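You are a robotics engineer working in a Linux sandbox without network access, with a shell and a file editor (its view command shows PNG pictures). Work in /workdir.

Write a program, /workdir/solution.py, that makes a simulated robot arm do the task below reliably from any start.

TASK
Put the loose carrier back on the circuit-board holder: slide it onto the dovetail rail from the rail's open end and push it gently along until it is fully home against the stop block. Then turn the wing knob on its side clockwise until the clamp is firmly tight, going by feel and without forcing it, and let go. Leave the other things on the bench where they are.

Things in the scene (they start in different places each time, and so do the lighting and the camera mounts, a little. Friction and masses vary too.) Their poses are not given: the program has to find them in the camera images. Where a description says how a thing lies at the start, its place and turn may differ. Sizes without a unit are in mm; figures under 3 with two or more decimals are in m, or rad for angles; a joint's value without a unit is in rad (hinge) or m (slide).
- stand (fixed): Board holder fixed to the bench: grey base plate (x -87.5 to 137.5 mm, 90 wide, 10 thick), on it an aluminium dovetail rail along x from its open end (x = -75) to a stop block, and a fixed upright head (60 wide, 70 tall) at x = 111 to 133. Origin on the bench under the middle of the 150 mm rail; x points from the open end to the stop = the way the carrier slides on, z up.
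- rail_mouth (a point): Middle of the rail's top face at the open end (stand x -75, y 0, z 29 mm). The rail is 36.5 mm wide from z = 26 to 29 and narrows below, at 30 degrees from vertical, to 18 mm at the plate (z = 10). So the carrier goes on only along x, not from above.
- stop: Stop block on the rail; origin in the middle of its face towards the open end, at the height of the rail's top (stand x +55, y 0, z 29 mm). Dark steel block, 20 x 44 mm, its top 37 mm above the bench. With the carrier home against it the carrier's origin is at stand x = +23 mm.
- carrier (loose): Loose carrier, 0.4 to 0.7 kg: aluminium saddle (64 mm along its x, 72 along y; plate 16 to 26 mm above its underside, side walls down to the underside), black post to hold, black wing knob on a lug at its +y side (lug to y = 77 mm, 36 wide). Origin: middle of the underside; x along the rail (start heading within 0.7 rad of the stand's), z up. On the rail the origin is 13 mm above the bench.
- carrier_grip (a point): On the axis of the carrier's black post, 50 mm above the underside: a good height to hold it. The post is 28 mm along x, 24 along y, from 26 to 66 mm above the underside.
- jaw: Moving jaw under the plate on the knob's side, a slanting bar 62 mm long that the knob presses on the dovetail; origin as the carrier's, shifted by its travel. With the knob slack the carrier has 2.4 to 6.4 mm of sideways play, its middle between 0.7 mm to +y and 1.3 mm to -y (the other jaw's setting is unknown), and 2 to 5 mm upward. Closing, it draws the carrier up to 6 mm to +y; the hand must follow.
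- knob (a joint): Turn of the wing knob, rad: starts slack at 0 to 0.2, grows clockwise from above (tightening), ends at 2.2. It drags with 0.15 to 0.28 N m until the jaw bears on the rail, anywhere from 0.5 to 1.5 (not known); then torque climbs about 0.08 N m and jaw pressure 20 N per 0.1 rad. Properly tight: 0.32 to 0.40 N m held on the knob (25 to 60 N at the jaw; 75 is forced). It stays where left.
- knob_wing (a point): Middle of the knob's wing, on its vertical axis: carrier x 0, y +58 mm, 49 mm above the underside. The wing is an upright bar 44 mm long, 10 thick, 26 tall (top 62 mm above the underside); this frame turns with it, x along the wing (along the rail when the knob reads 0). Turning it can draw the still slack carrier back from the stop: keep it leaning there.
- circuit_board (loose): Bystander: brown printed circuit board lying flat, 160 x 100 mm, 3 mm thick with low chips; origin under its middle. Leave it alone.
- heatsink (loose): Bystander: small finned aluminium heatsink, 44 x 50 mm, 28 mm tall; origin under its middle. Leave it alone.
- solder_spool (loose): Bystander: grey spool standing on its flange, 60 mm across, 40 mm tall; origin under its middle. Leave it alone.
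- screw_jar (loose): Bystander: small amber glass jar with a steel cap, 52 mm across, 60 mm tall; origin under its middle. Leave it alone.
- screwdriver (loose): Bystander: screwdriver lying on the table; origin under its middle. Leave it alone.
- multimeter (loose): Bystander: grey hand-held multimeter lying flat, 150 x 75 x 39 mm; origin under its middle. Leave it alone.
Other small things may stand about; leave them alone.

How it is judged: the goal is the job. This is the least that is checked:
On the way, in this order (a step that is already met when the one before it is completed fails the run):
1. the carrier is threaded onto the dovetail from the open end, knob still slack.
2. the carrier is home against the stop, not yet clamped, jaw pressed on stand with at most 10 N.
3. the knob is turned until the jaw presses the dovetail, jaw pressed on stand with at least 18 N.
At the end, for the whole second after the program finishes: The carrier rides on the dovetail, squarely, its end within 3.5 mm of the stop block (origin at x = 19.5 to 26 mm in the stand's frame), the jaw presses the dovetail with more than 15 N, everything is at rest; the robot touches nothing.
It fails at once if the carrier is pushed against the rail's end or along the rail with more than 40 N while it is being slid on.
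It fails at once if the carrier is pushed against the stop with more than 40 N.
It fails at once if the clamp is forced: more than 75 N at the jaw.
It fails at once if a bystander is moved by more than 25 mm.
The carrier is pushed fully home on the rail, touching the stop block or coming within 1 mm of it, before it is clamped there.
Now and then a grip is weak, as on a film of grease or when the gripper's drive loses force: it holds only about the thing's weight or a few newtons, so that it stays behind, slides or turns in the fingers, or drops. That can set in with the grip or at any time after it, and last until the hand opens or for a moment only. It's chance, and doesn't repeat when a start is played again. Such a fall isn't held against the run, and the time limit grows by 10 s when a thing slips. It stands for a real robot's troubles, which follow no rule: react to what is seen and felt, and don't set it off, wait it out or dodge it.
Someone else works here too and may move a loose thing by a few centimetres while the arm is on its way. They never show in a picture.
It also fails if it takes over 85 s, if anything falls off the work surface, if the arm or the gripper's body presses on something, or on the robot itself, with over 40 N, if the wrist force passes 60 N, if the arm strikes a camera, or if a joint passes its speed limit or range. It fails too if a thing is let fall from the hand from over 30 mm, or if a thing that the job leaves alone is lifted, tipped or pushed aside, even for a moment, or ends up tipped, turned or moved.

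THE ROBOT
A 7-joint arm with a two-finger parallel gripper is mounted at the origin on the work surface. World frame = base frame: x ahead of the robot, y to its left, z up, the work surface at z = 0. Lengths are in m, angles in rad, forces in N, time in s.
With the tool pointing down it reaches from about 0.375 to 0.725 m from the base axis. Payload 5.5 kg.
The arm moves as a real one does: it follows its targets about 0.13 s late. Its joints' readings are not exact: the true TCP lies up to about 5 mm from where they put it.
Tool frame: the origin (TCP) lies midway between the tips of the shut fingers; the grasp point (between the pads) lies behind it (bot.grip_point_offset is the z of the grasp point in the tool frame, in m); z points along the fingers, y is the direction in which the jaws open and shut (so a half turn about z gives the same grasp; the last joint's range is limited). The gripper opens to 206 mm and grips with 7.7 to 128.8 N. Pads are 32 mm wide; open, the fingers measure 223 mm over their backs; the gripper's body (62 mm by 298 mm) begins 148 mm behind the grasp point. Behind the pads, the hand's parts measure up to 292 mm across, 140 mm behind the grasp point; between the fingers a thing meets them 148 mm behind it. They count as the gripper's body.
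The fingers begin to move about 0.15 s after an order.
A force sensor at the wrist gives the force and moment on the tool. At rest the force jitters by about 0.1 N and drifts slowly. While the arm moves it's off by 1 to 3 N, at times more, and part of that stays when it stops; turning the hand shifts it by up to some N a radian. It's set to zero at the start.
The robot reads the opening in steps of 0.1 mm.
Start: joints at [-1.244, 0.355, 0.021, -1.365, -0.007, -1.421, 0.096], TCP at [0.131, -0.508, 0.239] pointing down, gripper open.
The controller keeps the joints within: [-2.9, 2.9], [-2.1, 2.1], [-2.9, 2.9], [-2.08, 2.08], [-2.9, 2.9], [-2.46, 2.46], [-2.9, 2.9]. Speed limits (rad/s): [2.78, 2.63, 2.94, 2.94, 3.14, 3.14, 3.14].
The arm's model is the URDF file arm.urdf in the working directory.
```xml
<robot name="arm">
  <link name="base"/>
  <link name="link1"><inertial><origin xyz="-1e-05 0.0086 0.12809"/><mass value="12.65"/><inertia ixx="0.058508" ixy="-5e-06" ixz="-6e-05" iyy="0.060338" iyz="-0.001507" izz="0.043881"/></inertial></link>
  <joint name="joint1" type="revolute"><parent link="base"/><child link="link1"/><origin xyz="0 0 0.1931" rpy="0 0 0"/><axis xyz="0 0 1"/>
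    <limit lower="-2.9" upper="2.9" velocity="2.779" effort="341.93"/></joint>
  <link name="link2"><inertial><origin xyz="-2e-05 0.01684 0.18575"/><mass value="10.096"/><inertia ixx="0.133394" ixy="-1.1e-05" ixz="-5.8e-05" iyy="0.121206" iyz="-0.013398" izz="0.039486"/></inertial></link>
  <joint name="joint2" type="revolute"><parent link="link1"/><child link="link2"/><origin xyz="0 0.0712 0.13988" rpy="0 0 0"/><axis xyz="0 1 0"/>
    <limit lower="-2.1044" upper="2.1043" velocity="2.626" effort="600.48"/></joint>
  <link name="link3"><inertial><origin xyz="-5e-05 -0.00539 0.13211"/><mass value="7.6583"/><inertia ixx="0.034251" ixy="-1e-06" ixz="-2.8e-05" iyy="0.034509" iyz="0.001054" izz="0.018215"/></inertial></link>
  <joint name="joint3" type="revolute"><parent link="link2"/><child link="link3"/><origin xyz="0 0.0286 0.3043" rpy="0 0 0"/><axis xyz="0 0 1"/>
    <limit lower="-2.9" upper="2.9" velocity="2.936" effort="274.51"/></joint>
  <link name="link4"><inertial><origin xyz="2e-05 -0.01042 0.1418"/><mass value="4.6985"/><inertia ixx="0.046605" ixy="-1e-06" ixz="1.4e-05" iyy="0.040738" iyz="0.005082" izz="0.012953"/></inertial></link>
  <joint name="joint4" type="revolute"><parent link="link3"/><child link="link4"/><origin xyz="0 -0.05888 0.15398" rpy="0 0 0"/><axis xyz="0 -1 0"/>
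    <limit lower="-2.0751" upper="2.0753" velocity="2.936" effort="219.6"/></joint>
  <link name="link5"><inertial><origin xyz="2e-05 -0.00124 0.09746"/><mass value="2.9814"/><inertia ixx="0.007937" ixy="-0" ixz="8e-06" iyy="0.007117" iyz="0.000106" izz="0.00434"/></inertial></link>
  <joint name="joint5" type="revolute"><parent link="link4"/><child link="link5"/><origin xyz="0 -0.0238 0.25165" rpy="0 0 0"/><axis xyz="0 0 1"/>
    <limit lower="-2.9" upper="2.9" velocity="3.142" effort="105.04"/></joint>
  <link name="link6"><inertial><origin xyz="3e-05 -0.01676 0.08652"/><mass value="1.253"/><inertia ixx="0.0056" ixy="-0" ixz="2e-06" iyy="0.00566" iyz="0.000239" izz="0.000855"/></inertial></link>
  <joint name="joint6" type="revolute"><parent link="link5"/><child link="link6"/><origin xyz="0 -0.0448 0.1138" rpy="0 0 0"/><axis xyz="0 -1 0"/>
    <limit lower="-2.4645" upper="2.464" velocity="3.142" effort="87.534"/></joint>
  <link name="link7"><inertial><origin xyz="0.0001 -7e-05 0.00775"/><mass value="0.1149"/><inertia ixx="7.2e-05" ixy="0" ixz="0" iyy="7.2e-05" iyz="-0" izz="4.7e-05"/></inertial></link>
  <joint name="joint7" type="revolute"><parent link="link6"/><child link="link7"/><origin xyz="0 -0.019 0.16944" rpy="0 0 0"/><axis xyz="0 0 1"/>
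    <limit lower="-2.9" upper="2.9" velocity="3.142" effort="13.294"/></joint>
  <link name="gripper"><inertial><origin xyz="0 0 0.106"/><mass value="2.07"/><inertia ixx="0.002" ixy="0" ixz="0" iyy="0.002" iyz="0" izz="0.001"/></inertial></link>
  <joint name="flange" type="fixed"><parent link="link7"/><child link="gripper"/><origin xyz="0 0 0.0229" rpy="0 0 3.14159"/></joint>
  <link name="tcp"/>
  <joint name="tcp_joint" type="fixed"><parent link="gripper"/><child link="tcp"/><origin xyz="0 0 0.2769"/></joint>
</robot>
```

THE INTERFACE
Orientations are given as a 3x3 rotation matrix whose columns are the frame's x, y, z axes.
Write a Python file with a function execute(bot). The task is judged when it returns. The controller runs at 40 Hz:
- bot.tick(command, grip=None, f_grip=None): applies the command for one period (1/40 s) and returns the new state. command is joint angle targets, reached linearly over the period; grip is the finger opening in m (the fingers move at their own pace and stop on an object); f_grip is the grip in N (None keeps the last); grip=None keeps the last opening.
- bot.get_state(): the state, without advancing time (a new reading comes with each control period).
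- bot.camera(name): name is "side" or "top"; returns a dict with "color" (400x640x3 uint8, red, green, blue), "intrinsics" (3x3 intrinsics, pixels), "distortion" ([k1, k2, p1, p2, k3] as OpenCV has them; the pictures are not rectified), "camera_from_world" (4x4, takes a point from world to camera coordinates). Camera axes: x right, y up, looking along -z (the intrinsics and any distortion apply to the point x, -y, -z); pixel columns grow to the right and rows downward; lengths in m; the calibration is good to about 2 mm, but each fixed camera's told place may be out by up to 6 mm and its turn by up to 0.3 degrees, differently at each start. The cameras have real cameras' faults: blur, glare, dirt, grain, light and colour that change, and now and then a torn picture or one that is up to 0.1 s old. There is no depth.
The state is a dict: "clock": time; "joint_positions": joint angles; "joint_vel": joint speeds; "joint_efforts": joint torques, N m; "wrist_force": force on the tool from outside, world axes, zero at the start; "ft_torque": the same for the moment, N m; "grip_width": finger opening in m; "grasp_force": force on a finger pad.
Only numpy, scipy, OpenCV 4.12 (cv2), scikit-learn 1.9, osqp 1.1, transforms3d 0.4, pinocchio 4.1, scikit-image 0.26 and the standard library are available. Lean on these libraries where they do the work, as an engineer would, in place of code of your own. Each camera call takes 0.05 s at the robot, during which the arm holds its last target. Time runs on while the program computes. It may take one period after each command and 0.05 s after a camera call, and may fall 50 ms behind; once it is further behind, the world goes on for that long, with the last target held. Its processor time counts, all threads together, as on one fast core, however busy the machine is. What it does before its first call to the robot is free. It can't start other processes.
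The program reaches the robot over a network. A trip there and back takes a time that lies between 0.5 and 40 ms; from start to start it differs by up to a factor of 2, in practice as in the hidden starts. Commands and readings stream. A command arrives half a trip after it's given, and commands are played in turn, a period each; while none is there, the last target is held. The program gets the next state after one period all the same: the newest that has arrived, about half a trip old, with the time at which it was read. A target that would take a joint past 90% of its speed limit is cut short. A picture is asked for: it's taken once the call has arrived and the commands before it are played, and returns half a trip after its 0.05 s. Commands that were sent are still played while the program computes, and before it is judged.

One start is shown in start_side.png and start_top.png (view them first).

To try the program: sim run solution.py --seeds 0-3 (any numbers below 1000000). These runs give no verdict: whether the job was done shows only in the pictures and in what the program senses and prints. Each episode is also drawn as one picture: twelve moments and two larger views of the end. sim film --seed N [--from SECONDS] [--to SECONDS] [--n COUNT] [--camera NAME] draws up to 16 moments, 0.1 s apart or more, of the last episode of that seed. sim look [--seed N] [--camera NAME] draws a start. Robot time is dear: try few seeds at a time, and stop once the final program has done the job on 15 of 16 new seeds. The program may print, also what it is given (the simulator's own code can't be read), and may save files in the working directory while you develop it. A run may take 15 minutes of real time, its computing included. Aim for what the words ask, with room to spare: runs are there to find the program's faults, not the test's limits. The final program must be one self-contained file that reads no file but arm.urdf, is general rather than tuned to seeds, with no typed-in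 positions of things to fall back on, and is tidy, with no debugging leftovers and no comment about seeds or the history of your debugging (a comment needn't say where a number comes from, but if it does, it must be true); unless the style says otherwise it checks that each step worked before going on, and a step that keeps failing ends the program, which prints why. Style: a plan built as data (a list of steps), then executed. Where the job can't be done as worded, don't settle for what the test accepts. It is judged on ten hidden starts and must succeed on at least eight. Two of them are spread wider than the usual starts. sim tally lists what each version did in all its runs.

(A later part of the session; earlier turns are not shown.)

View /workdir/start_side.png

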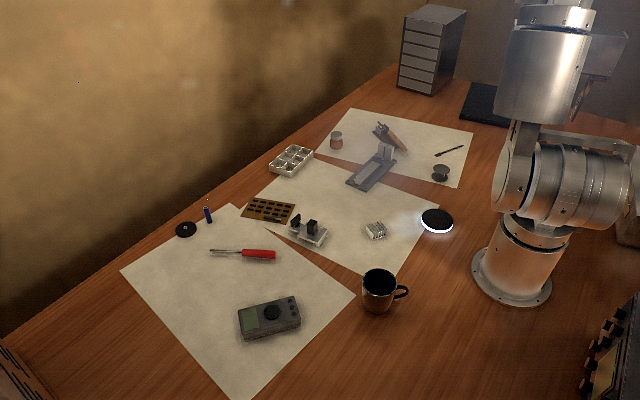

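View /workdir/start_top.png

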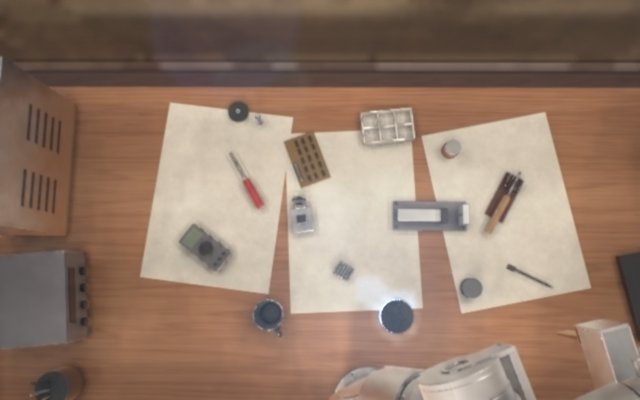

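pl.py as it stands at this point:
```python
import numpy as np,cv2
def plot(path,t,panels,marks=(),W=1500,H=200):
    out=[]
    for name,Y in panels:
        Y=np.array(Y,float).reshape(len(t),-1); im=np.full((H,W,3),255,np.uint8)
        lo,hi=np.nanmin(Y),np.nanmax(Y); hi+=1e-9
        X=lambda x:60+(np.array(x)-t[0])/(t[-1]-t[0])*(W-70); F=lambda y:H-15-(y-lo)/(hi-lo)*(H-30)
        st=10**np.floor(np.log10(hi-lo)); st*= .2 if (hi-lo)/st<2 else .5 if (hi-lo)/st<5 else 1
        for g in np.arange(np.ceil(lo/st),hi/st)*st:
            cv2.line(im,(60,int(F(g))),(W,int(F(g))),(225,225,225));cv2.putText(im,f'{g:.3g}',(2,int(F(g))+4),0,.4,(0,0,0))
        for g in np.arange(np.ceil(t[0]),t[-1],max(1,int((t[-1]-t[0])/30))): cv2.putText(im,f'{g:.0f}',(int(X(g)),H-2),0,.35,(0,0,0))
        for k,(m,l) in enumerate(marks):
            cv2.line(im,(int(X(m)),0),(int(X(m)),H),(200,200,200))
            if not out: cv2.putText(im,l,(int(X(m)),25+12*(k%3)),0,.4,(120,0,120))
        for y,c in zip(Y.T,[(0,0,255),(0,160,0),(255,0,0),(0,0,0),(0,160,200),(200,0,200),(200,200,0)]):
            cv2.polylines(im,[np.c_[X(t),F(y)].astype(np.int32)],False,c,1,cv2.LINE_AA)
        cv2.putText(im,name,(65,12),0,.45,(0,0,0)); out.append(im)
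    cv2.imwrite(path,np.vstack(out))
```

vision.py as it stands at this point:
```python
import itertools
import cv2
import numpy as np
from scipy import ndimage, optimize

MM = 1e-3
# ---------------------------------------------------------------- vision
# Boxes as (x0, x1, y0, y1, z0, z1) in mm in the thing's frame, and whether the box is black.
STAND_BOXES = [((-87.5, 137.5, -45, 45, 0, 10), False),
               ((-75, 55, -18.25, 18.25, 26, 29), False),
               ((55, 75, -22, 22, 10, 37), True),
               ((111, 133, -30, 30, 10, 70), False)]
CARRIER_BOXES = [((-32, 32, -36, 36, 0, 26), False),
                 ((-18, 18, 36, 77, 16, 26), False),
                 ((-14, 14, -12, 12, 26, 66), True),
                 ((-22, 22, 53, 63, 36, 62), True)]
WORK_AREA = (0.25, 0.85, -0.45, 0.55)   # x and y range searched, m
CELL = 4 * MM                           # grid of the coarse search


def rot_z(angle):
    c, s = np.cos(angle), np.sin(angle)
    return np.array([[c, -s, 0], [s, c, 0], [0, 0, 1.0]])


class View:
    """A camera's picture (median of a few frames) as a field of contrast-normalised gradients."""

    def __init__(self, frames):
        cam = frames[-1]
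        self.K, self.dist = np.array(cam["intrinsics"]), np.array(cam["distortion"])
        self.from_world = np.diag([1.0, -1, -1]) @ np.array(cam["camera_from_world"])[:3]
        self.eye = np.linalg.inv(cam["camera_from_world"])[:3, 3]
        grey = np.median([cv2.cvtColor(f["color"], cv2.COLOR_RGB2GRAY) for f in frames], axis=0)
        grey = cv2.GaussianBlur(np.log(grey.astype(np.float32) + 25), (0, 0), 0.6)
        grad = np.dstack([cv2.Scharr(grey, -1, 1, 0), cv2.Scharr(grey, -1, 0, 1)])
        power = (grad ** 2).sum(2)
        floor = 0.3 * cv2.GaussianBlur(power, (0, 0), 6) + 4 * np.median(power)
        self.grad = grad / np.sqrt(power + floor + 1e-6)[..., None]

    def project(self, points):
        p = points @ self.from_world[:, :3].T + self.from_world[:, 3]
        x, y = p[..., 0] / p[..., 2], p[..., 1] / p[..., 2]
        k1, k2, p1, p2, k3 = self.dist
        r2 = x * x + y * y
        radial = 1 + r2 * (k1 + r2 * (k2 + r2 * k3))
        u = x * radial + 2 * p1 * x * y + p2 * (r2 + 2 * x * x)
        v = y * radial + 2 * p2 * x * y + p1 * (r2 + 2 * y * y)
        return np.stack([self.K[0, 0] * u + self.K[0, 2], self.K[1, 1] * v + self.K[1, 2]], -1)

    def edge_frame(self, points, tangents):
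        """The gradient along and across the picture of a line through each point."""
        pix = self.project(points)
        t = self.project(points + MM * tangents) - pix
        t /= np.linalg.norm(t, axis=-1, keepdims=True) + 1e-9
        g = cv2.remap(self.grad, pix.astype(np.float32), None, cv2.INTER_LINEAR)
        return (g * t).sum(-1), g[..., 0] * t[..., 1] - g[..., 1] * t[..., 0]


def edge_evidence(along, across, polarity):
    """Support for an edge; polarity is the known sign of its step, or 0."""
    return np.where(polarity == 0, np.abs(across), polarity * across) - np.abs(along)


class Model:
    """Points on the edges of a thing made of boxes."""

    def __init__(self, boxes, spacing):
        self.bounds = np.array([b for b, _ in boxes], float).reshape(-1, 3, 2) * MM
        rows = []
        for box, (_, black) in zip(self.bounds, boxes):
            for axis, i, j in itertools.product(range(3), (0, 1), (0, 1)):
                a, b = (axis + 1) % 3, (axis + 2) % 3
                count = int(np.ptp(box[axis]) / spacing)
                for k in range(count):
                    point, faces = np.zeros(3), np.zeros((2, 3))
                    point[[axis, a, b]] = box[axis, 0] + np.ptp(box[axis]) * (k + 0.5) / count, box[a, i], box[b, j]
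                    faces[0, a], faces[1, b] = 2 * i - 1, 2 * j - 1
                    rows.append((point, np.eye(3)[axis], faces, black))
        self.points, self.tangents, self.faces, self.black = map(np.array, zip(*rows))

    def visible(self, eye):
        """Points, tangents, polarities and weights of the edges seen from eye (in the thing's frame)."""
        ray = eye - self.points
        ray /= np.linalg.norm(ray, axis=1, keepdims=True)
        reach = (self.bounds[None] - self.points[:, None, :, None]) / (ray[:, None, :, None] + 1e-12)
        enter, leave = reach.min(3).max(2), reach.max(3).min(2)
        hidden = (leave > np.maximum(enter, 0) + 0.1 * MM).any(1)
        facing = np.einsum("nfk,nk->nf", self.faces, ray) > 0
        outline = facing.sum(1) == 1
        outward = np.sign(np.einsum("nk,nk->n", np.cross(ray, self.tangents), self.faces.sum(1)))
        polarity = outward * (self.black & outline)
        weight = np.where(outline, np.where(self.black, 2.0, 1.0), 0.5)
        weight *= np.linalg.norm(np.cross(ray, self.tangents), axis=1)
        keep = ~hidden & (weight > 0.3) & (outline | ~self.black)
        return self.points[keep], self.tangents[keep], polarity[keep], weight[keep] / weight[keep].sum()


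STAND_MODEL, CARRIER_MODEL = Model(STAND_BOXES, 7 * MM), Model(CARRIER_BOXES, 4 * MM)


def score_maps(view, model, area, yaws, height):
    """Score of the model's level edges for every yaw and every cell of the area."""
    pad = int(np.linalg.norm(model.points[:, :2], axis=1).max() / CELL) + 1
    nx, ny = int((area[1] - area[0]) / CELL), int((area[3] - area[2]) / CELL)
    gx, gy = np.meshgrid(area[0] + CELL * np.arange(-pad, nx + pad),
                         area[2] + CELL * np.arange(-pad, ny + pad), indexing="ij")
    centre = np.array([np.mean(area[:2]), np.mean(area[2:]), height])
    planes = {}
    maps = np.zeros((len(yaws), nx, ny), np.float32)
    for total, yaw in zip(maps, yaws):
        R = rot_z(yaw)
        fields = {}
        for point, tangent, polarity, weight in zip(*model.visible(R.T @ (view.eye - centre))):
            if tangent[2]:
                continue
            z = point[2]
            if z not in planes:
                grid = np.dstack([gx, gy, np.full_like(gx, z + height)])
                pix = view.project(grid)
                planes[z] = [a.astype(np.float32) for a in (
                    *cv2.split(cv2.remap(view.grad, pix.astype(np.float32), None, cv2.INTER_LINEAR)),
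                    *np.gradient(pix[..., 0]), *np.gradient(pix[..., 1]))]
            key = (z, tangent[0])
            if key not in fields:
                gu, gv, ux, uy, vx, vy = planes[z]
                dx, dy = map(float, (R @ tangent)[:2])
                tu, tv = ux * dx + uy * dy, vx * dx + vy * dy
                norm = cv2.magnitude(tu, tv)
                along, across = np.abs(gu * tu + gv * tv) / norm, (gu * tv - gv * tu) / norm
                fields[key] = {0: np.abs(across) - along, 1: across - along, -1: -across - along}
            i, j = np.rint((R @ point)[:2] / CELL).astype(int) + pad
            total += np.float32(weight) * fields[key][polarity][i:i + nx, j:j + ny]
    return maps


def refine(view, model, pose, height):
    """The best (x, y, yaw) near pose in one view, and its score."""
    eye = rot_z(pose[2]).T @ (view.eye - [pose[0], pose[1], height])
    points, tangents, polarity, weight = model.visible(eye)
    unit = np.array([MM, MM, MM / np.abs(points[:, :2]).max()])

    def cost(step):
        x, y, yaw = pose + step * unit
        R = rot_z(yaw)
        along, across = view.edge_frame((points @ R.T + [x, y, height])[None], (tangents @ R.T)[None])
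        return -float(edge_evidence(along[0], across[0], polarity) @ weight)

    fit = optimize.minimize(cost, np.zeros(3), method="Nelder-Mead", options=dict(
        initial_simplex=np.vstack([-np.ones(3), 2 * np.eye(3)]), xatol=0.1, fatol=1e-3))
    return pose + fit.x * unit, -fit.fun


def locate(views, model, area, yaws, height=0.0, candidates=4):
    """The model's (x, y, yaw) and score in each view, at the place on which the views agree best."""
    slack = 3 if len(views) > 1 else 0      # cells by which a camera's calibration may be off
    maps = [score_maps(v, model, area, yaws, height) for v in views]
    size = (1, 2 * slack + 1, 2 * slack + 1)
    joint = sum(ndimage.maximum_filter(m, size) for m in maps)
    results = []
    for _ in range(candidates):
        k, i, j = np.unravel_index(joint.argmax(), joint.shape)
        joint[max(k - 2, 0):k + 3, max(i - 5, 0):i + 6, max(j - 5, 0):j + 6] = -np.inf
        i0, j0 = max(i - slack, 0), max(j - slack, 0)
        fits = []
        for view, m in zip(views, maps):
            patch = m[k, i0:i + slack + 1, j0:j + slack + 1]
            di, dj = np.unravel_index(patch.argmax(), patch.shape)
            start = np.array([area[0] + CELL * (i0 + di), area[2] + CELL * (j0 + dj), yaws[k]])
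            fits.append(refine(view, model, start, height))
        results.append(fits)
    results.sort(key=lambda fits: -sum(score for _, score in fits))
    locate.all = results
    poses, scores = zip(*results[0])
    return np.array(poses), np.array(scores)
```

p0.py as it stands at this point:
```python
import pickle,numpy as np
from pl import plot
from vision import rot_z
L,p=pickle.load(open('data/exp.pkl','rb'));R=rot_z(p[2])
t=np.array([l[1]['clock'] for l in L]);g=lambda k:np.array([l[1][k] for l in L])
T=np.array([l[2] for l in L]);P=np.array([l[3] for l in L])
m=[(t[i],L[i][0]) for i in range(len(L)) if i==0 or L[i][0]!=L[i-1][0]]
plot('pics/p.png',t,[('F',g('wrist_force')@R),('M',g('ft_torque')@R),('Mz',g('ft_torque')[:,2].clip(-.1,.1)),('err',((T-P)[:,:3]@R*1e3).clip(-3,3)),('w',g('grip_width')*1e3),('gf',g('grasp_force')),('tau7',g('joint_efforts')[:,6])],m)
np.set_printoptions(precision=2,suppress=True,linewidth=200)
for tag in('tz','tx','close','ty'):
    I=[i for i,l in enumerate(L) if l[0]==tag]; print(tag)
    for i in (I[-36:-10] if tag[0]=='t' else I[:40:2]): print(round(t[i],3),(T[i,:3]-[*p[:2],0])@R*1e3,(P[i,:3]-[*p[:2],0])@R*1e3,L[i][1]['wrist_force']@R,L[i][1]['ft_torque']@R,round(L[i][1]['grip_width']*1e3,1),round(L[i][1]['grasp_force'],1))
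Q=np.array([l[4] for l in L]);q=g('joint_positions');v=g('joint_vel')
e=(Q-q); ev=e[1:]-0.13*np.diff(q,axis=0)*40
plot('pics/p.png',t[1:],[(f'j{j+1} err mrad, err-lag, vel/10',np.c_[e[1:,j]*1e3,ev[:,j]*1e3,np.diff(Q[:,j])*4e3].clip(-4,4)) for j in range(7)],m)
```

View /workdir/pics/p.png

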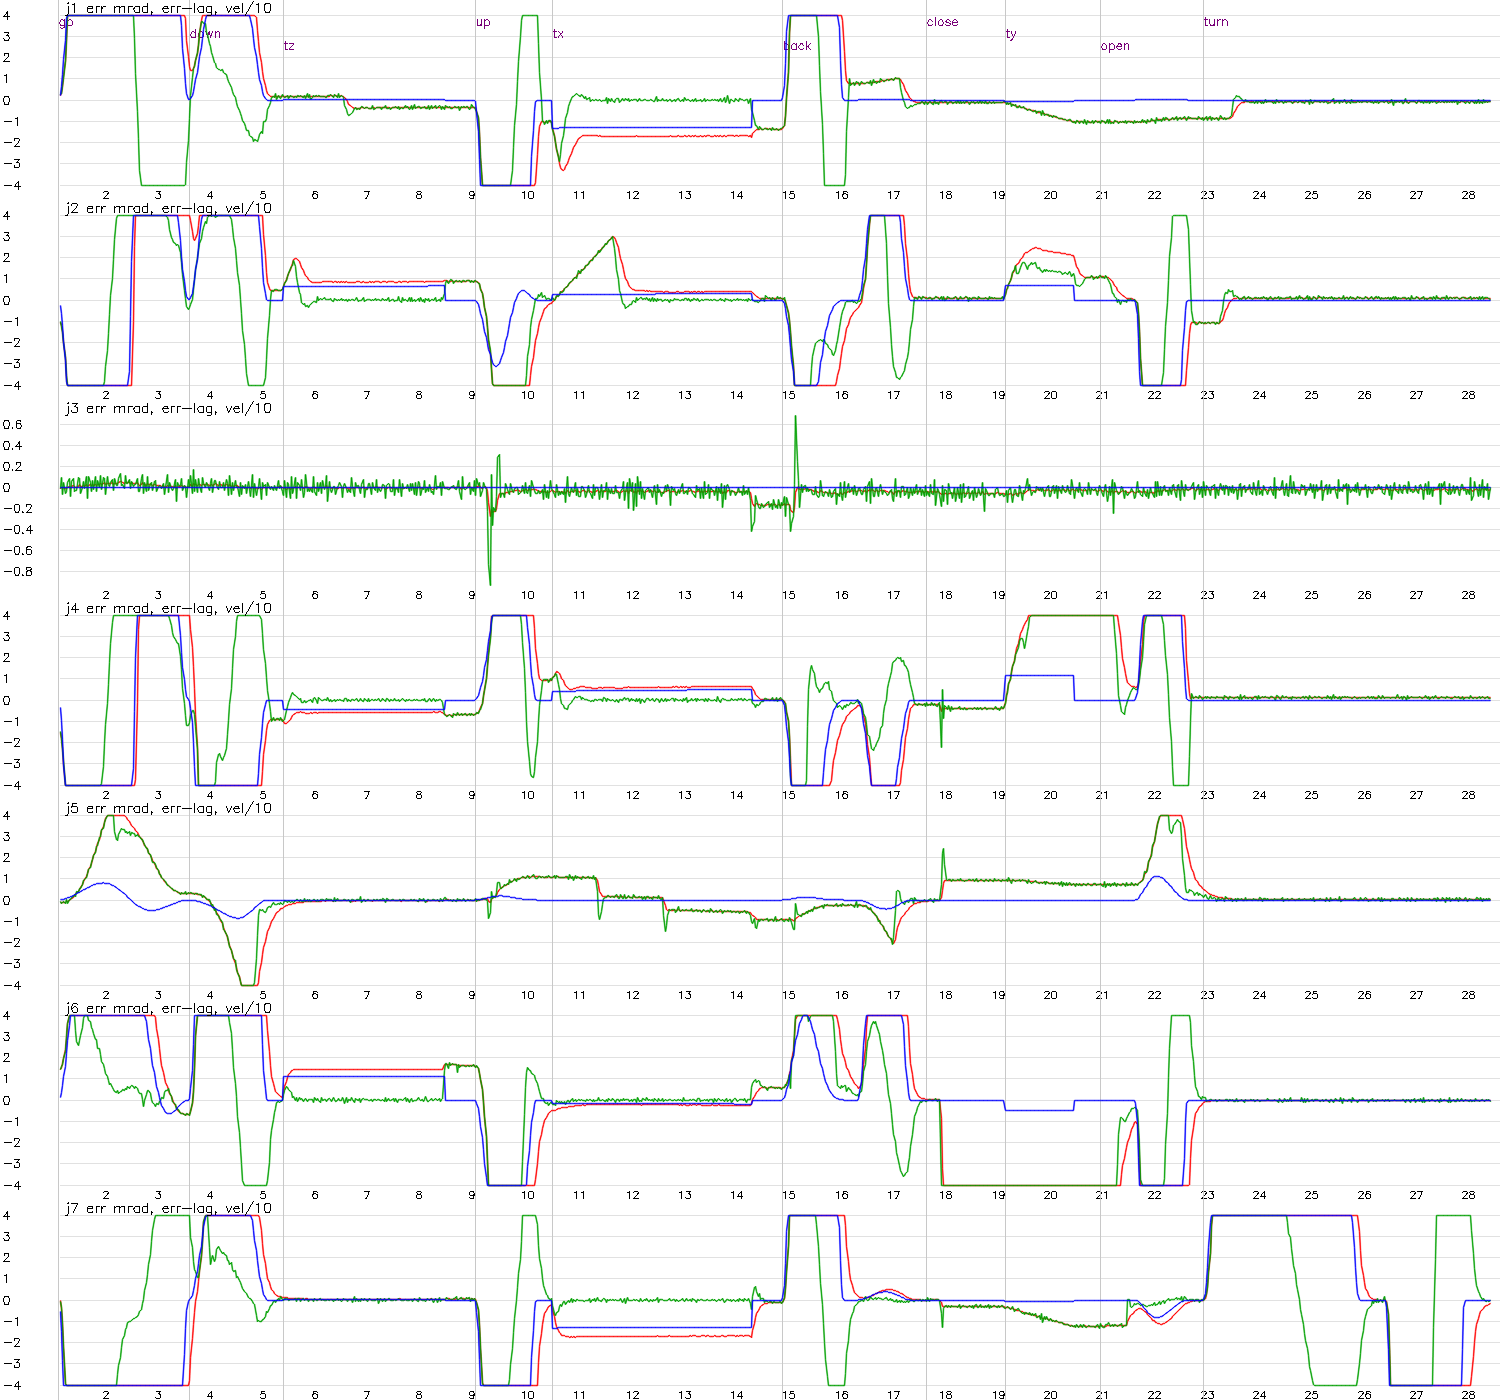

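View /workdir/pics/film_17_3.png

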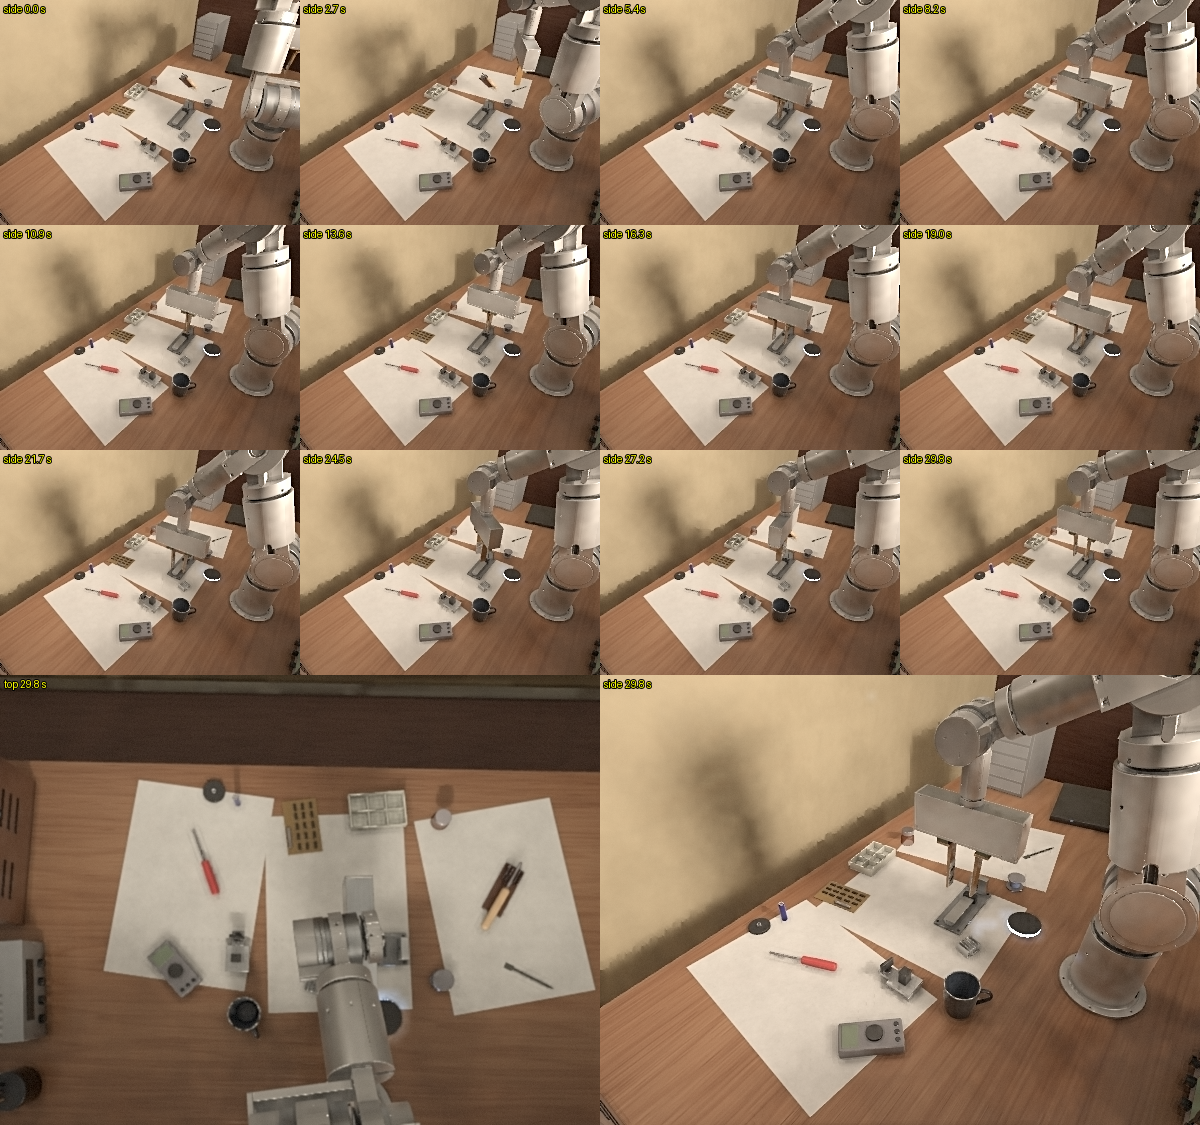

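```bash
cd /workdir; cat > head.py <<'E'
"""Slide the carrier onto the dovetail rail, push it home and tighten its wing knob.

The cameras find the stand and the carrier to about a centimetre. The dovetail leaves about a
millimetre, so the fingers first feel out the stand, and the carrier then feels out the rail's
mouth. The job is the list PLAN at the end of the file; execute() works through it.

Lengths are in m, except where a name or a comment says mm. A pose is (x, y, z, heading).
"""
import itertools
from dataclasses import dataclass
from typing import Callable, Optional

import cv2
import numpy as np
import pinocchio as pin
from scipy import ndimage, optimize

MM = 1e-3
DT = 1 / 40
X, Y, Z = np.eye(3)


class StepFailed(Exception):
    """A step did not reach its goal; the message says why."""


class CarrierLost(StepFailed):
    """The carrier is no longer between the fingers."""


def require(condition, reason):
    if not condition:
        raise StepFailed(reason)


def rot_z(angle):
    c, s = np.cos(angle), np.sin(angle)
    return np.array([[c, -s, 0], [s, c, 0], [0, 0, 1.0]])


def wrap(angle):
    return (angle + np.pi) % (2 * np.pi) - np.pi


E
python3 - <<'E'
s=open('vision.py').read()
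s=s[s.index('# ------'):]
a=s.index('def rot_z');b=s.index('class View')
s=s[:a]+s[b:]
s=s.replace("    locate.all = results\n","")
open('vis.py','w').write(s+'\n\n')
E
cat > body.py <<'E'
# ---------------------------------------------------------------- arm
SOLVED_JOINTS = [0, 1, 3, 4, 5, 6]      # joint 3 stays as it starts, which keeps the elbow up
JOINT_LIMITS = np.array([2.9, 2.1, 2.9, 2.08, 2.9, 2.46, 2.9]) - 0.01
TOP_SPEED, TOP_ACCEL, TOP_TURN = 0.6, 1.2, 1.8
BUMP_FORCE = 15.0                       # N; a free move that meets more than this stops


class Arm:
    """Cartesian control of the downward-pointing hand."""

    def __init__(self, bot):
        self.model = pin.buildModelFromUrdf("arm.urdf")
        self.data = self.model.createData()
        self.tcp = self.model.getFrameId("tcp")
        self.bot = bot
        self.zero = np.zeros(6)
        self._read(bot.get_state())
        self.q = np.array(self.state["joint_positions"])
        self.target = self.pose.copy()

    def _fk(self, q):
        pin.framesForwardKinematics(self.model, self.data, q)
        return self.data.oMf[self.tcp]

    def _read(self, state):
        self.state = state
        tool = self._fk(np.array(state["joint_positions"]))
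        heading = np.arctan2(tool.rotation[1, 0], tool.rotation[0, 0])
        if hasattr(self, "target"):
            heading = self.target[3] + wrap(heading - self.target[3])
        self.pose = np.append(tool.translation, heading)
        self.wrench = np.r_[state["wrist_force"], state["ft_torque"]] - self.zero
        self.force, self.twist = self.wrench[:3], self.wrench[5]
        self.width = state["grip_width"]

    def solve(self, pose):
        q, rotation = self.q.copy(), rot_z(pose[3]) @ np.diag([1.0, -1, -1])
        for _ in range(6):
            tool = self._fk(q)
            error = np.r_[pose[:3] - tool.translation, pin.log3(rotation @ tool.rotation.T)]
            if np.abs(error).max() < 1e-6:
                break
            jacobian = pin.computeFrameJacobian(self.model, self.data, q, self.tcp, pin.LOCAL_WORLD_ALIGNED)
            q[SOLVED_JOINTS] += np.linalg.solve(jacobian[:, SOLVED_JOINTS], error)
        require(np.abs(error).max() < 1e-4 and (np.abs(q) < JOINT_LIMITS).all(), "the pose is out of reach")
        return q

    def tick(self, target=None, grip=None, f_grip=None):
        if target is not None:
            self.q = self.solve(target)
            self.target = np.array(target)
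        self._read(self.bot.tick(self.q.copy(), grip, f_grip))

    def advance(self, velocity, turn_rate=0.0):
        self.tick(self.target + np.append(velocity, turn_rate) * DT)

    def wait(self, seconds):
        for _ in periods(seconds):
            self.tick()

    def mean_wrench(self, seconds):
        return np.mean([self.tick() or self.wrench for _ in periods(seconds)], axis=0)

    def tare(self):
        self.zero = self.zero + self.mean_wrench(0.15)
        self.tick()

    def set_fingers(self, opening, f_grip=None):
        """Order an opening and wait until the fingers have come to rest."""
        self.tick(None, opening, f_grip)
        self.wait(0.25)
        for _ in periods(2):
            before = self.width
            self.wait(0.05)
            if abs(self.width - before) < 0.15 * MM:
                return

    def move(self, goal, speed=TOP_SPEED, arrive=1.5 * MM, check=None):
        """A smooth move, linear in cylinder coordinates about the base. It stops at a bump."""
        def cylinder(p):
            return np.array([np.hypot(p[0], p[1]), np.arctan2(p[1], p[0]), p[2], p[3]])

        a, b = cylinder(self.target), cylinder(goal)
        length = np.linalg.norm((b - a)[:3] * [1, max(a[0], b[0]), 1])
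        turn = max(abs(b[3] - a[3]), abs(b[3] - a[3] - b[1] + a[1]))
        duration = max(0.2, 1.875 * length / speed, np.sqrt(5.8 * length / TOP_ACCEL), 1.875 * turn / TOP_TURN)
        count = int(np.ceil(duration / DT))
        limit = np.linalg.norm(self.force) + BUMP_FORCE
        for i in range(1, count + 20):
            u = min(i / count, 1)
            r, angle, z, heading = a + (b - a) * u ** 3 * (10 - 15 * u + 6 * u * u)
            self.tick([r * np.cos(angle), r * np.sin(angle), z, heading])
            if np.linalg.norm(self.force) > limit:
                self.tick(self.pose)
                raise StepFailed("the hand bumped into something")
            if check:
                check()
            if u == 1 and np.linalg.norm(self.pose[:3] - goal[:3]) < arrive:
                return

    def rise(self, height):
        self.move(np.r_[self.target[:2], max(height, self.target[2]), self.target[3]], arrive=8 * MM)

    def touch(self, direction, speed, reach, check=None, threshold=3.5):
        """Creep along direction. Returns the pose at contact, after easing off, or None if there is none."""
        start = self.pose[:3].copy()
        for _ in periods(reach / speed + 1):
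            self.advance(direction * speed)
            if -self.force @ direction > threshold:
                contact = self.pose.copy()
                self.ease_off(direction)
                return contact
            if check:
                check()
            if (self.pose[:3] - start) @ direction > reach:
                break
        return None

    def ease_off(self, direction, remaining=1.5):
        """Take back the push along direction until little of it is left."""
        lead = (self.target - self.pose)[:3] @ direction
        self.tick(self.target - np.append(direction, 0) * max(lead, 0))
        for _ in periods(1):
            if -self.force @ direction < remaining:
                return
            self.advance(-direction * 5 * MM)


def periods(seconds):
    return range(max(1, round(seconds / DT)))


def deadband(value, band):
    return value - np.clip(value, -band, band)


# ---------------------------------------------------------------- the job
# Stand frame, mm
RAIL_END, RAIL_TOP, RAIL_WIDTH, PLATE_TOP, HEAD_FACE = -75, 29, 36.5, 10, 111
HOME_X, RIDE_Z = 23, 13                 # the carrier's origin when it is home on the rail
# Carrier frame, mm
HALF_LENGTH, POST_WIDTH, KNOB_Y, WING_THICKNESS = 32, 24, 58, 10
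TIP_Z = 39.5                            # fingertips when they hold the post or the wing
PAD_WIDTH = 32
HOVER_Z, CARRY_Z = 125, 55              # mm: fingertips clear of everything; underside of the carried carrier
POST_OPENING, WING_OPENING = 52 * MM, 36 * MM
GRIP_FORCE = 40.0
# Where the carrier is offered to the mouth, in turn: mm sideways and above its riding height
MOUTH_OFFSETS = [(-0.3, 0.8), (0.7, 0.7), (-1.3, 0.7), (-0.3, 1.7), (-0.3, 0.0), (1.6, 1.0), (-2.2, 1.0)]
YIELD = np.array([0.3, 0.5, 0.15]) * MM  # m/s per N along the stand's x, y, z; the arm is stiffest in z
LEAN = 4.0                              # N towards the stop while the knob is turned
TIGHT_RANGE = (0.32, 0.40)              # N m


class Job:
    """What is known about the scene, and the steps that act on it."""

    def __init__(self, bot):
        self.bot, self.arm = bot, Arm(bot)
        self.origin, self.yaw = np.zeros(3), 0.0    # the stand's frame, as the joint readings place it
        self.flip = 0.0                             # hand heading minus carrier heading: a multiple of pi
        self.seen_stand = None                      # (x, y, yaw) in the top and in the side view
        self.seen_carrier = None
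        self.carrier = None                         # (x, y, yaw) where the carrier was last known to be
        self.pick_pose = None                       # where the hand first took it: a free place on the bench
        self.hold = np.zeros(3)                     # fingertips in the carrier's frame, mm
        self.home_tolerance = 2.0                   # mm; how well hold is known along the rail

    # -- frames and pictures
    @property
    def axes(self):
        return rot_z(self.yaw)

    def at(self, x, y, z, turn=0.0):
        """Hand pose for a place in the stand's frame (mm), turned clockwise by turn."""
        return np.append(self.origin + self.axes @ np.array([x, y, z]) * MM, self.yaw + self.flip - turn)

    def local(self, pose):
        return (pose[:3] - self.origin) @ self.axes / MM

    def carrier_place(self):
        """The held carrier's origin in the stand's frame, mm."""
        return self.local(self.arm.pose) - self.hold

    def local_force(self):
        return self.arm.force @ self.axes

    def view(self, name, frames=3):
        return View([self.bot.camera(name) for _ in range(frames)])

    def side_offset(self, point):
        """What to add to the side view's (x, y) near point, to get what the joint readings call it."""
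        shift = self.origin[:2] - self.seen_stand[:, :2]
        at_carrier = (self.seen_carrier[:, :2] + shift).mean(0) - self.seen_carrier[1, :2]
        way = self.seen_carrier[1, :2] - self.origin[:2]
        share = np.clip((point[:2] - self.origin[:2]) @ way / (way @ way), 0, 1)
        return shift[1] + share * (at_carrier - shift[1])

    def spot_carrier(self, near, reach, spread, height=0.0):
        """The carrier's (x, y, yaw) within reach and spread of near, from the side camera."""
        x, y = near[:2] - self.side_offset(near)
        poses, scores = locate([self.view("side")], CARRIER_MODEL, (x - reach, x + reach, y - reach, y + reach),
                               near[2] + np.arange(-spread, spread + 0.01, 0.1), height)
        print("spot", poses, scores)
        require(scores[0] > 0.25, "the carrier is not to be seen")
        return poses[0] + np.append(self.side_offset(poses[0]), 0)

    def check_held(self):
        if abs(self.arm.width / MM - POST_WIDTH) > 3:
            raise CarrierLost("the carrier slipped out of the fingers")

    # -- finding the stand
    def survey(self):
        views = [self.view("top"), self.view("side")]
        stand, stand_scores = locate(views, STAND_MODEL, WORK_AREA, np.arange(-np.pi, np.pi, 0.09), candidates=3)
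        require(stand_scores.mean() > 0.4, "the stand is not to be seen")
        self.yaw = stand[:, 2].mean()
        carrier, scores = locate(views, CARRIER_MODEL, WORK_AREA, self.yaw + np.arange(-1, 1.01, 0.125))
        require(scores.mean() > 0.25, "the carrier is not to be seen")
        print("survey", stand, stand_scores, carrier, scores)
        self.seen_stand, self.seen_carrier = stand, carrier
        self.origin = np.append(stand[:, :2].mean(0), 0)
        self.carrier = carrier[1].copy()
        # Of the two equal grasps, take the one that leaves the last joint room to turn the knob.
        arm = self.arm
        swing = np.arctan2(self.origin[1], self.origin[0]) - np.arctan2(arm.target[1], arm.target[0])
        best_heading = arm.target[3] + swing + arm.q[6] + 0.7
        self.flip = np.pi * np.round((best_heading - self.yaw) / np.pi)

    def feel_head(self):
        """Touch the head's face with the edge of the shut fingers: the stand's x."""
        arm, x = self.arm, HEAD_FACE - PAD_WIDTH / 2
        arm.tick(None, 0.0, 20)
        arm.rise(HOVER_Z * MM)
        arm.move(self.at(x - 18, 0, HOVER_Z), arrive=10 * MM)
        arm.move(self.at(x - 18, 0, 52))
        arm.tare()
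        contact = arm.touch(self.axes @ X, 8 * MM, 38 * MM)
        require(contact is not None, "the fingers did not meet the stand's head")
        print("head", self.local(contact)[0] - x)
        self.origin += self.axes @ X * (self.local(contact)[0] - x) * MM

    def feel_rail_top(self):
        """Touch the rail's top with the fingertips: the stand's z."""
        arm = self.arm
        arm.move(self.at(RAIL_END + 20, 0, 52), arrive=10 * MM)
        arm.move(self.at(RAIL_END + 20, 0, RAIL_TOP + 7))
        arm.tare()
        contact = arm.touch(-Z, 3.5 * MM, 14 * MM)
        require(contact is not None, "the fingers did not meet the rail's top")
        print("top", self.local(contact)[2] - RAIL_TOP)
        self.origin[2] = contact[2] - RAIL_TOP * MM

    def feel_rail_sides(self):
        """Close on the rail and give way until the hand sits square on it: the stand's y and yaw."""
        arm, x = self.arm, RAIL_END + 20
        arm.move(self.at(x, 0, RAIL_TOP + 3))
        arm.set_fingers(70 * MM, 8)
        arm.tare()
        if arm.touch(-Z, 6 * MM, 7 * MM) is not None:
            side = np.sign(arm.wrench[3:] @ self.axes @ X)
            self.origin += self.axes @ Y * side * 10 * MM
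            raise StepFailed("a finger landed on top of the rail")
        arm.set_fingers(30 * MM, 8)
        slack = arm.width / MM - RAIL_WIDTH
        y = self.local(arm.pose)[1] + np.sign(self.local_force()[1]) * max(slack, 0) / 2
        arm.move(self.at(x, y, self.local(arm.pose)[2]))
        arm.tick(None, 30 * MM, 30)
        for _ in periods(1.5):
            arm.advance(self.axes @ (YIELD * self.local_force()), np.clip(0.06 * arm.twist, -0.03, 0.03))
        seat = arm.pose.copy()
        gripped = abs(arm.width / MM - RAIL_WIDTH) < 1
        print("sides", self.local(seat), seat[3] - self.flip - self.yaw, arm.width, arm.wrench)
        arm.set_fingers(POST_OPENING)
        require(gripped, "the fingers did not close on the rail")
        point = self.at(x, self.local(seat)[1], 0)[:3]
        self.yaw = seat[3] - self.flip
        self.origin = point - self.axes @ X * x * MM
        self.carrier[:2] += self.side_offset(self.carrier)

    # -- fetching the carrier
    def grip_post(self, base):
        """Look again from above the carrier, whose underside is base mm above the bench, and close on its post."""
        arm = self.arm
        arm.tick(None, POST_OPENING, GRIP_FORCE)
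        arm.rise(self.origin[2] + HOVER_Z * MM)
        for _ in range(4):
            x, y, yaw = self.carrier
            arm.move(np.array([x, y, self.origin[2] + HOVER_Z * MM, yaw + self.flip]), arrive=5 * MM)
            self.carrier = self.spot_carrier(self.carrier, 80 * MM, 0.8, base * MM)
            if np.hypot(*(self.carrier[:2] - (x, y))) < 8 * MM and abs(self.carrier[2] - yaw) < 0.15:
                break
        else:
            raise StepFailed("the carrier does not stay in one place")
        x, y, yaw = self.carrier
        arm.tare()
        arm.move(np.array([x, y, self.origin[2] + (base + TIP_Z) * MM, yaw + self.flip]), speed=0.15)
        arm.tick(None, 0.0, 12)
        for i in periods(0.8):
            arm.advance(self.axes @ (YIELD * deadband(self.local_force(), 2)))
            if i == 20:
                arm.tick(None, 0.0, GRIP_FORCE)
        print("grip", arm.width, arm.wrench, arm.pose)
        require(abs(arm.width / MM - POST_WIDTH) < 1.5, "the fingers did not close on the post")
        self.hold = np.array([0, 0, TIP_Z])

    def pick_carrier(self):
        arm = self.arm
        self.grip_post(0)
        if self.pick_pose is None:
            self.pick_pose = arm.pose.copy()
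        self.hold[2] = self.local(arm.pose)[2]
        arm.move(arm.target + [0, 0, CARRY_Z * MM, 0], speed=0.15, check=self.check_held)
        print("lift", arm.mean_wrench(0.1))

    def carry_to_mouth(self):
        arm = self.arm
        x = RAIL_END - HALF_LENGTH - 12
        arm.move(self.at(*self.hold + (x, 0, CARRY_Z)), speed=0.3, check=self.check_held)
        expected = np.append(arm.pose[:2], self.yaw)
        seen = self.spot_carrier(expected, 40 * MM, 0.2, CARRY_Z * MM)
        print("in hand", (seen - expected) @ self.axes * 1e3)
        arm.move(self.at(*self.hold + (x, 0, RIDE_Z + 8)), speed=0.08, check=self.check_held)

    def feel_mouth(self):
        """Touch the rail's end and then the base plate with the carrier: where it sits in the hand."""
        arm = self.arm
        arm.tare()
        contact = arm.touch(self.axes @ X, 6 * MM, 24 * MM, self.check_held, threshold=3)
        require(contact is not None, "the carrier did not meet the rail's end")
        self.hold[0] = self.local(contact)[0] - (RAIL_END - HALF_LENGTH)
        arm.move(self.at(*self.hold + (RAIL_END - HALF_LENGTH - 3, 0, PLATE_TOP + 5)), speed=0.03)
        arm.tare()
        contact = arm.touch(-Z, 2.5 * MM, 9 * MM, self.check_held, threshold=2)
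        require(contact is not None, "the carrier did not meet the base plate")
        print("mouth", self.hold, self.local(contact)[2] - PLATE_TOP - self.hold[2])
        self.hold[2] = self.local(contact)[2] - PLATE_TOP

    # -- onto the rail
    def offer(self, y, z):
        """Steer the carrier to (y, z) in mm before the mouth and creep forward. True if it goes on."""
        arm = self.arm
        mouth = RAIL_END - HALF_LENGTH
        x, trim, steady = mouth - 2.0, np.zeros(3), 0
        for _ in periods(6):
            place = self.carrier_place()
            error = np.array([0, y - place[1], z - place[2]])
            if np.abs(error).max() < 1:
                trim += 1.5 * error * DT
            steady += np.abs(error).max() < 0.25
            if steady > 3:
                x += 5 * DT
            arm.tick(self.at(*self.hold + (x, y, z) + trim + np.clip(error, -1, 1)))
            self.check_held()
            if steady > 3 and self.local_force()[0] < -6:
                print("blocked", place, arm.wrench)
                arm.ease_off(self.axes @ X)
                arm.move(self.at(*self.hold + (mouth - 2, place[1], place[2])))
                return False
            if place[0] > mouth + 4:
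                print("in", place, self.local_force())
                return True
        return False

    def thread_carrier(self):
        require(any(self.offer(y, RIDE_Z + z) for y, z in MOUTH_OFFSETS), "the carrier does not go onto the rail")

    def slide_home(self):
        """Push along the rail, giving way across it, until the stop pushes back."""
        arm = self.arm
        speed = 4 * MM
        for _ in periods(20):
            force, gap = self.local_force(), HOME_X - self.carrier_place()[0]
            self.check_held()
            if force[0] < -9:
                break
            require(gap > -self.home_tolerance - 2, "the carrier stayed behind the hand")
            limit = np.clip(2.5 * (gap - self.home_tolerance - 1), 3.5, 18) * MM
            speed = min(speed + 25 * MM * DT, limit)
            velocity = YIELD * deadband(force, 0.5)
            velocity[0] = speed
            arm.advance(self.axes @ velocity)
        print("home", self.carrier_place(), force)
        arm.ease_off(self.axes @ X, remaining=4)
        require(gap < self.home_tolerance, f"the carrier jammed {gap:.0f} mm before the stop")

    # -- the knob
    def grip_knob(self):
        arm = self.arm
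        y = self.carrier_place()[1] + KNOB_Y
        arm.set_fingers(POST_OPENING)
        arm.rise(self.at(0, 0, RIDE_Z + 80)[2])
        arm.tick(None, WING_OPENING)
        arm.move(self.at(HOME_X, y, RIDE_Z + 80, 0.1))
        arm.move(self.at(HOME_X, y, RIDE_Z + TIP_Z, 0.1), speed=0.1)
        arm.wait(0.1)
        arm.tare()
        arm.tick(None, 0.0, 15)
        for i in periods(1.0):
            arm.advance(self.axes @ (YIELD * self.local_force()))
            if i == 24:
                arm.tick(None, 0.0, GRIP_FORCE)
        print("knob", arm.width, arm.wrench, self.local(arm.pose))

    def lean(self, turn_rate=0.0, force=LEAN):
        self.arm.advance(self.axes @ (YIELD * (self.local_force() + force * X)), -turn_rate)

    def tighten(self):
        arm = self.arm
        for _ in periods(1.5):
            self.lean()
        for _ in periods(8):
            self.lean(0.3)
            if arm.twist > 0.37:
                break
        for _ in periods(1):
            self.lean()
        print("tight", self.at(0, 0, 0)[3] - arm.pose[3], arm.wrench)
        for _ in periods(1):
            self.lean(force=0)
        print("tight", self.at(0, 0, 0)[3] - arm.pose[3], arm.wrench)

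    def let_go(self):
        self.arm.set_fingers(WING_OPENING)
        self.arm.rise(self.origin[2] + HOVER_Z * MM)


def execute(bot):
    job = Job(bot)
    for name in "survey feel_head feel_rail_top feel_rail_sides pick_carrier carry_to_mouth feel_mouth thread_carrier slide_home grip_knob tighten let_go".split():
        getattr(job, name)()
E
cat > wrap.py <<'E'


import pickle as _pk, os as _os
np.set_printoptions(precision=4,suppress=True,linewidth=200)
_exec=execute
def execute(bot):
    L=[];C=[];S={'tag':'','job':None}
    class B:
        grip_point_offset=bot.grip_point_offset
        def get_state(s): return bot.get_state()
        def camera(s,n):
            c=bot.camera(n); C.append((S['tag'],n,len(L),c)); return c
        def tick(s,q,g=None,f=None):
            if '_hook' in globals(): g,f=_hook(S,g,f)
            st=bot.tick(q,g,f); j=S['job']; S['t']=st['clock']
            L.append((S['tag'],st,j.arm.target.copy(),j.arm.pose.copy(),j.arm.zero.copy(),j.origin.copy(),j.yaw,j.flip)); return st
    def tagged(n,f):
        def w(self,*a,**k):
            S['tag']=n;S['job']=self;S['t0']=bot.get_state()['clock']; print(f"[{S['t0']:.1f}] {n}"); return f(self,*a,**k)
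        return w
    if 'PLAN' in globals():
        for st in PLAN: st.action=tagged(st.action.__name__,st.action)
    else:
        for n in "survey feel_head feel_rail_top feel_rail_sides pick_carrier carry_to_mouth feel_mouth thread_carrier slide_home grip_knob tighten let_go".split():
            setattr(Job,n,tagged(n,getattr(Job,n)))
    try: _exec(B())
    except StepFailed as e: print('FAILED',e)
    finally:
        key=abs(int(C[0][3]['camera_from_world'][0,3]*1e6))
        _pk.dump((L,C),open(f'data/log_{key}.pkl','wb')); print('log',key)
E
cat > p1.py <<'E'
import pickle,sys,numpy as np
from pl import plot
from vision import rot_z
L,C=pickle.load(open(f'data/log_{sys.argv[1]}.pkl','rb'))
o,yaw,flip=L[-1][5:8];R=rot_z(yaw)
if len(sys.argv)>2: L=[l for l in L if float(sys.argv[2])<=l[1]['clock']<=float(sys.argv[3])]
t=np.array([l[1]['clock'] for l in L]);g=lambda k:np.array([l[1][k] for l in L])
T=np.array([l[2] for l in L]);P=np.array([l[3] for l in L]);Z=np.array([l[4] for l in L])
m=[(t[i],L[i][0]) for i in range(len(L)) if i==0 or L[i][0]!=L[i-1][0]]
p=(P[:,:3]-o)@R*1e3;c=(T[:,:3]-o)@R*1e3
my,mz=np.median(p[:,1]),np.median(p[:,2])
plot('pics/p.png',t,[('F',(g('wrist_force')-Z[:,:3])@R),('Mz',(g('ft_torque')[:,2]-Z[:,5]).clip(-.6,.6)),('x',np.c_[p[:,0],c[:,0]]),('y',np.c_[p[:,1],c[:,1]].clip(my-6,my+6)),('z',np.c_[p[:,2],c[:,2]].clip(mz-5,mz+5)),('turn',np.c_[yaw+flip-P[:,3],yaw+flip-T[:,3]]),('w, gf',np.c_[g('grip_width').clip(0,.07)*1e3,g('grasp_force')])],m,H=180)
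E
cat head.py vis.py body.py > solution.py; cat solution.py wrap.py > dev.py; sim run dev.py --seeds 0-1
```

```text
seed 0: ran (64.3 s, 3.19 s of it while the program computed)
  peaks (forces smoothed over 0.04 s; joint_speed as a share of its limit): {'wrist_N': 26.13, 'joint_speed': 0.34}
  printed:
    [0.0] survey
    survey [[ 0.5187 -0.067  -1.8625]
     [ 0.5107 -0.0571 -1.8534]] [0.7012 0.5356] [[ 0.5414  0.3783 -1.0295]
     [ 0.5243  0.3738 -1.0111]] [0.3296 0.4491]
    [3.2] feel_head
    head 7.947231903426285
    [11.7] feel_rail_top
    top 1.4601254103222807
    [15.9] feel_rail_sides
    sides [-56.5539   8.3399  22.8182] -0.0004546820135777896 0.036179 [ -0.6776   8.073  -16.8958   2.2987  -0.2997   0.0512]
    [21.7] pick_carrier
    spot [[ 0.5252  0.3735 -1.0057]] [0.3542]
    grip 0.023837 [-0.9299  1.1014  1.7038  0.433   0.0921  0.0371] [0.5399 0.3661 0.0411 2.136 ]
    lift [ 0.0146  0.085  -6.0791 -0.0368  0.0406  0.0014]
    [27.5] carry_to_mouth
    spot [[ 0.5447  0.0564 -1.8101]] [0.2511]
    in hand [-0.5385  1.1577 48.3533]
    [30.7] feel_mouth
    mouth [ 4.4411  0.     39.6305] -0.3209926917674295
    [38.6] thread_carrier
    in [-102.8655   -0.7002   13.9841] [-0.1361  0.2535  0.1331]
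    [42.5] slide_home
    home [22.8783 -0.7822 13.732 ] [-9.3998 -0.8245  0.7034]
    [51.8] grip_knob
    knob 0.009801 [-0.4188  0.1638 -3.306  -0.0735 -0.0153  0.012 ] [23.0103 57.2264 52.0623]
    [55.9] tighten
    tight 0.7368526292885851 [ 5.8672  6.6988 -2.1925  1.8879 -1.8973  0.3841]
    tight 0.7353295968973543 [-6.0686 -4.1799 -8.4905 -1.257   1.7127  0.2987]
    [61.5] let_go
    log 130522
seed 1: ran (65.0 s, 4.36 s of it while the program computed)
  peaks (forces smoothed over 0.04 s; joint_speed as a share of its limit): {'wrist_N': 32.47, 'joint_speed': 0.54}
  printed:
    [0.0] survey
    survey [[ 0.5693  0.0719 -1.3068]
     [ 0.5697  0.0656 -1.3006]] [0.6529 0.515 ] [[ 0.4928  0.2571 -1.9401]
     [ 0.4918  0.2473 -1.9318]] [0.3774 0.5393]
    [4.5] feel_head
    head 13.364675262629603
    [14.0] feel_rail_top
    top 1.5913298474897992
    [18.2] feel_rail_sides
    sides [-55.2192   6.4177  23.8342] 0.0010507576362419613 0.036179 [ 11.731    0.2535 -13.1352   0.107   -3.808   -0.0523]
    [23.5] pick_carrier
    spot [[ 0.4918  0.2473 -1.9318]] [0.5413]
    grip 0.023837 [-0.3039  1.6933  3.645   0.4446 -0.0614 -0.0067] [0.5025 0.2412 0.0413 1.2094]
    lift [-0.0918 -0.1832 -5.886  -0.0007  0.0872 -0.0016]
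    [28.4] carry_to_mouth
    spot [[ 0.5389  0.1766 -1.3057]] [0.2886]
    in hand [ 4.2851  0.5884 -3.0876]
    [30.7] feel_mouth
    mouth [ 2.274   0.     39.7346] 0.2931942576471869
    [37.9] thread_carrier
    in [-102.8823    0.4595   14.1062] [ 0.2227 -0.1124 -0.1966]
    [40.6] slide_home
    home [22.8383 -0.0768 13.5602] [-9.9285 -0.0705  2.1848]
    [50.0] grip_knob
    knob 0.009801 [-0.4572  0.0115 -3.3979 -0.0001 -0.0425 -0.0091] [22.5601 58.1825 52.0338]
    [54.0] tighten
    tight 1.5526055247574435 [ 5.372  -3.6028 -8.7837 -0.845  -1.6953  0.4058]
    tight 1.5493536957938687 [ 1.6424 -7.1282  0.2505 -1.8547 -0.5831  0.2738]
    [62.3] let_go
    log 155022
seed 0 drawn, picture: /workdir/pics/film_19_0.png
seed 1 drawn, picture: /workdir/pics/film_19_1.png
2 run
```

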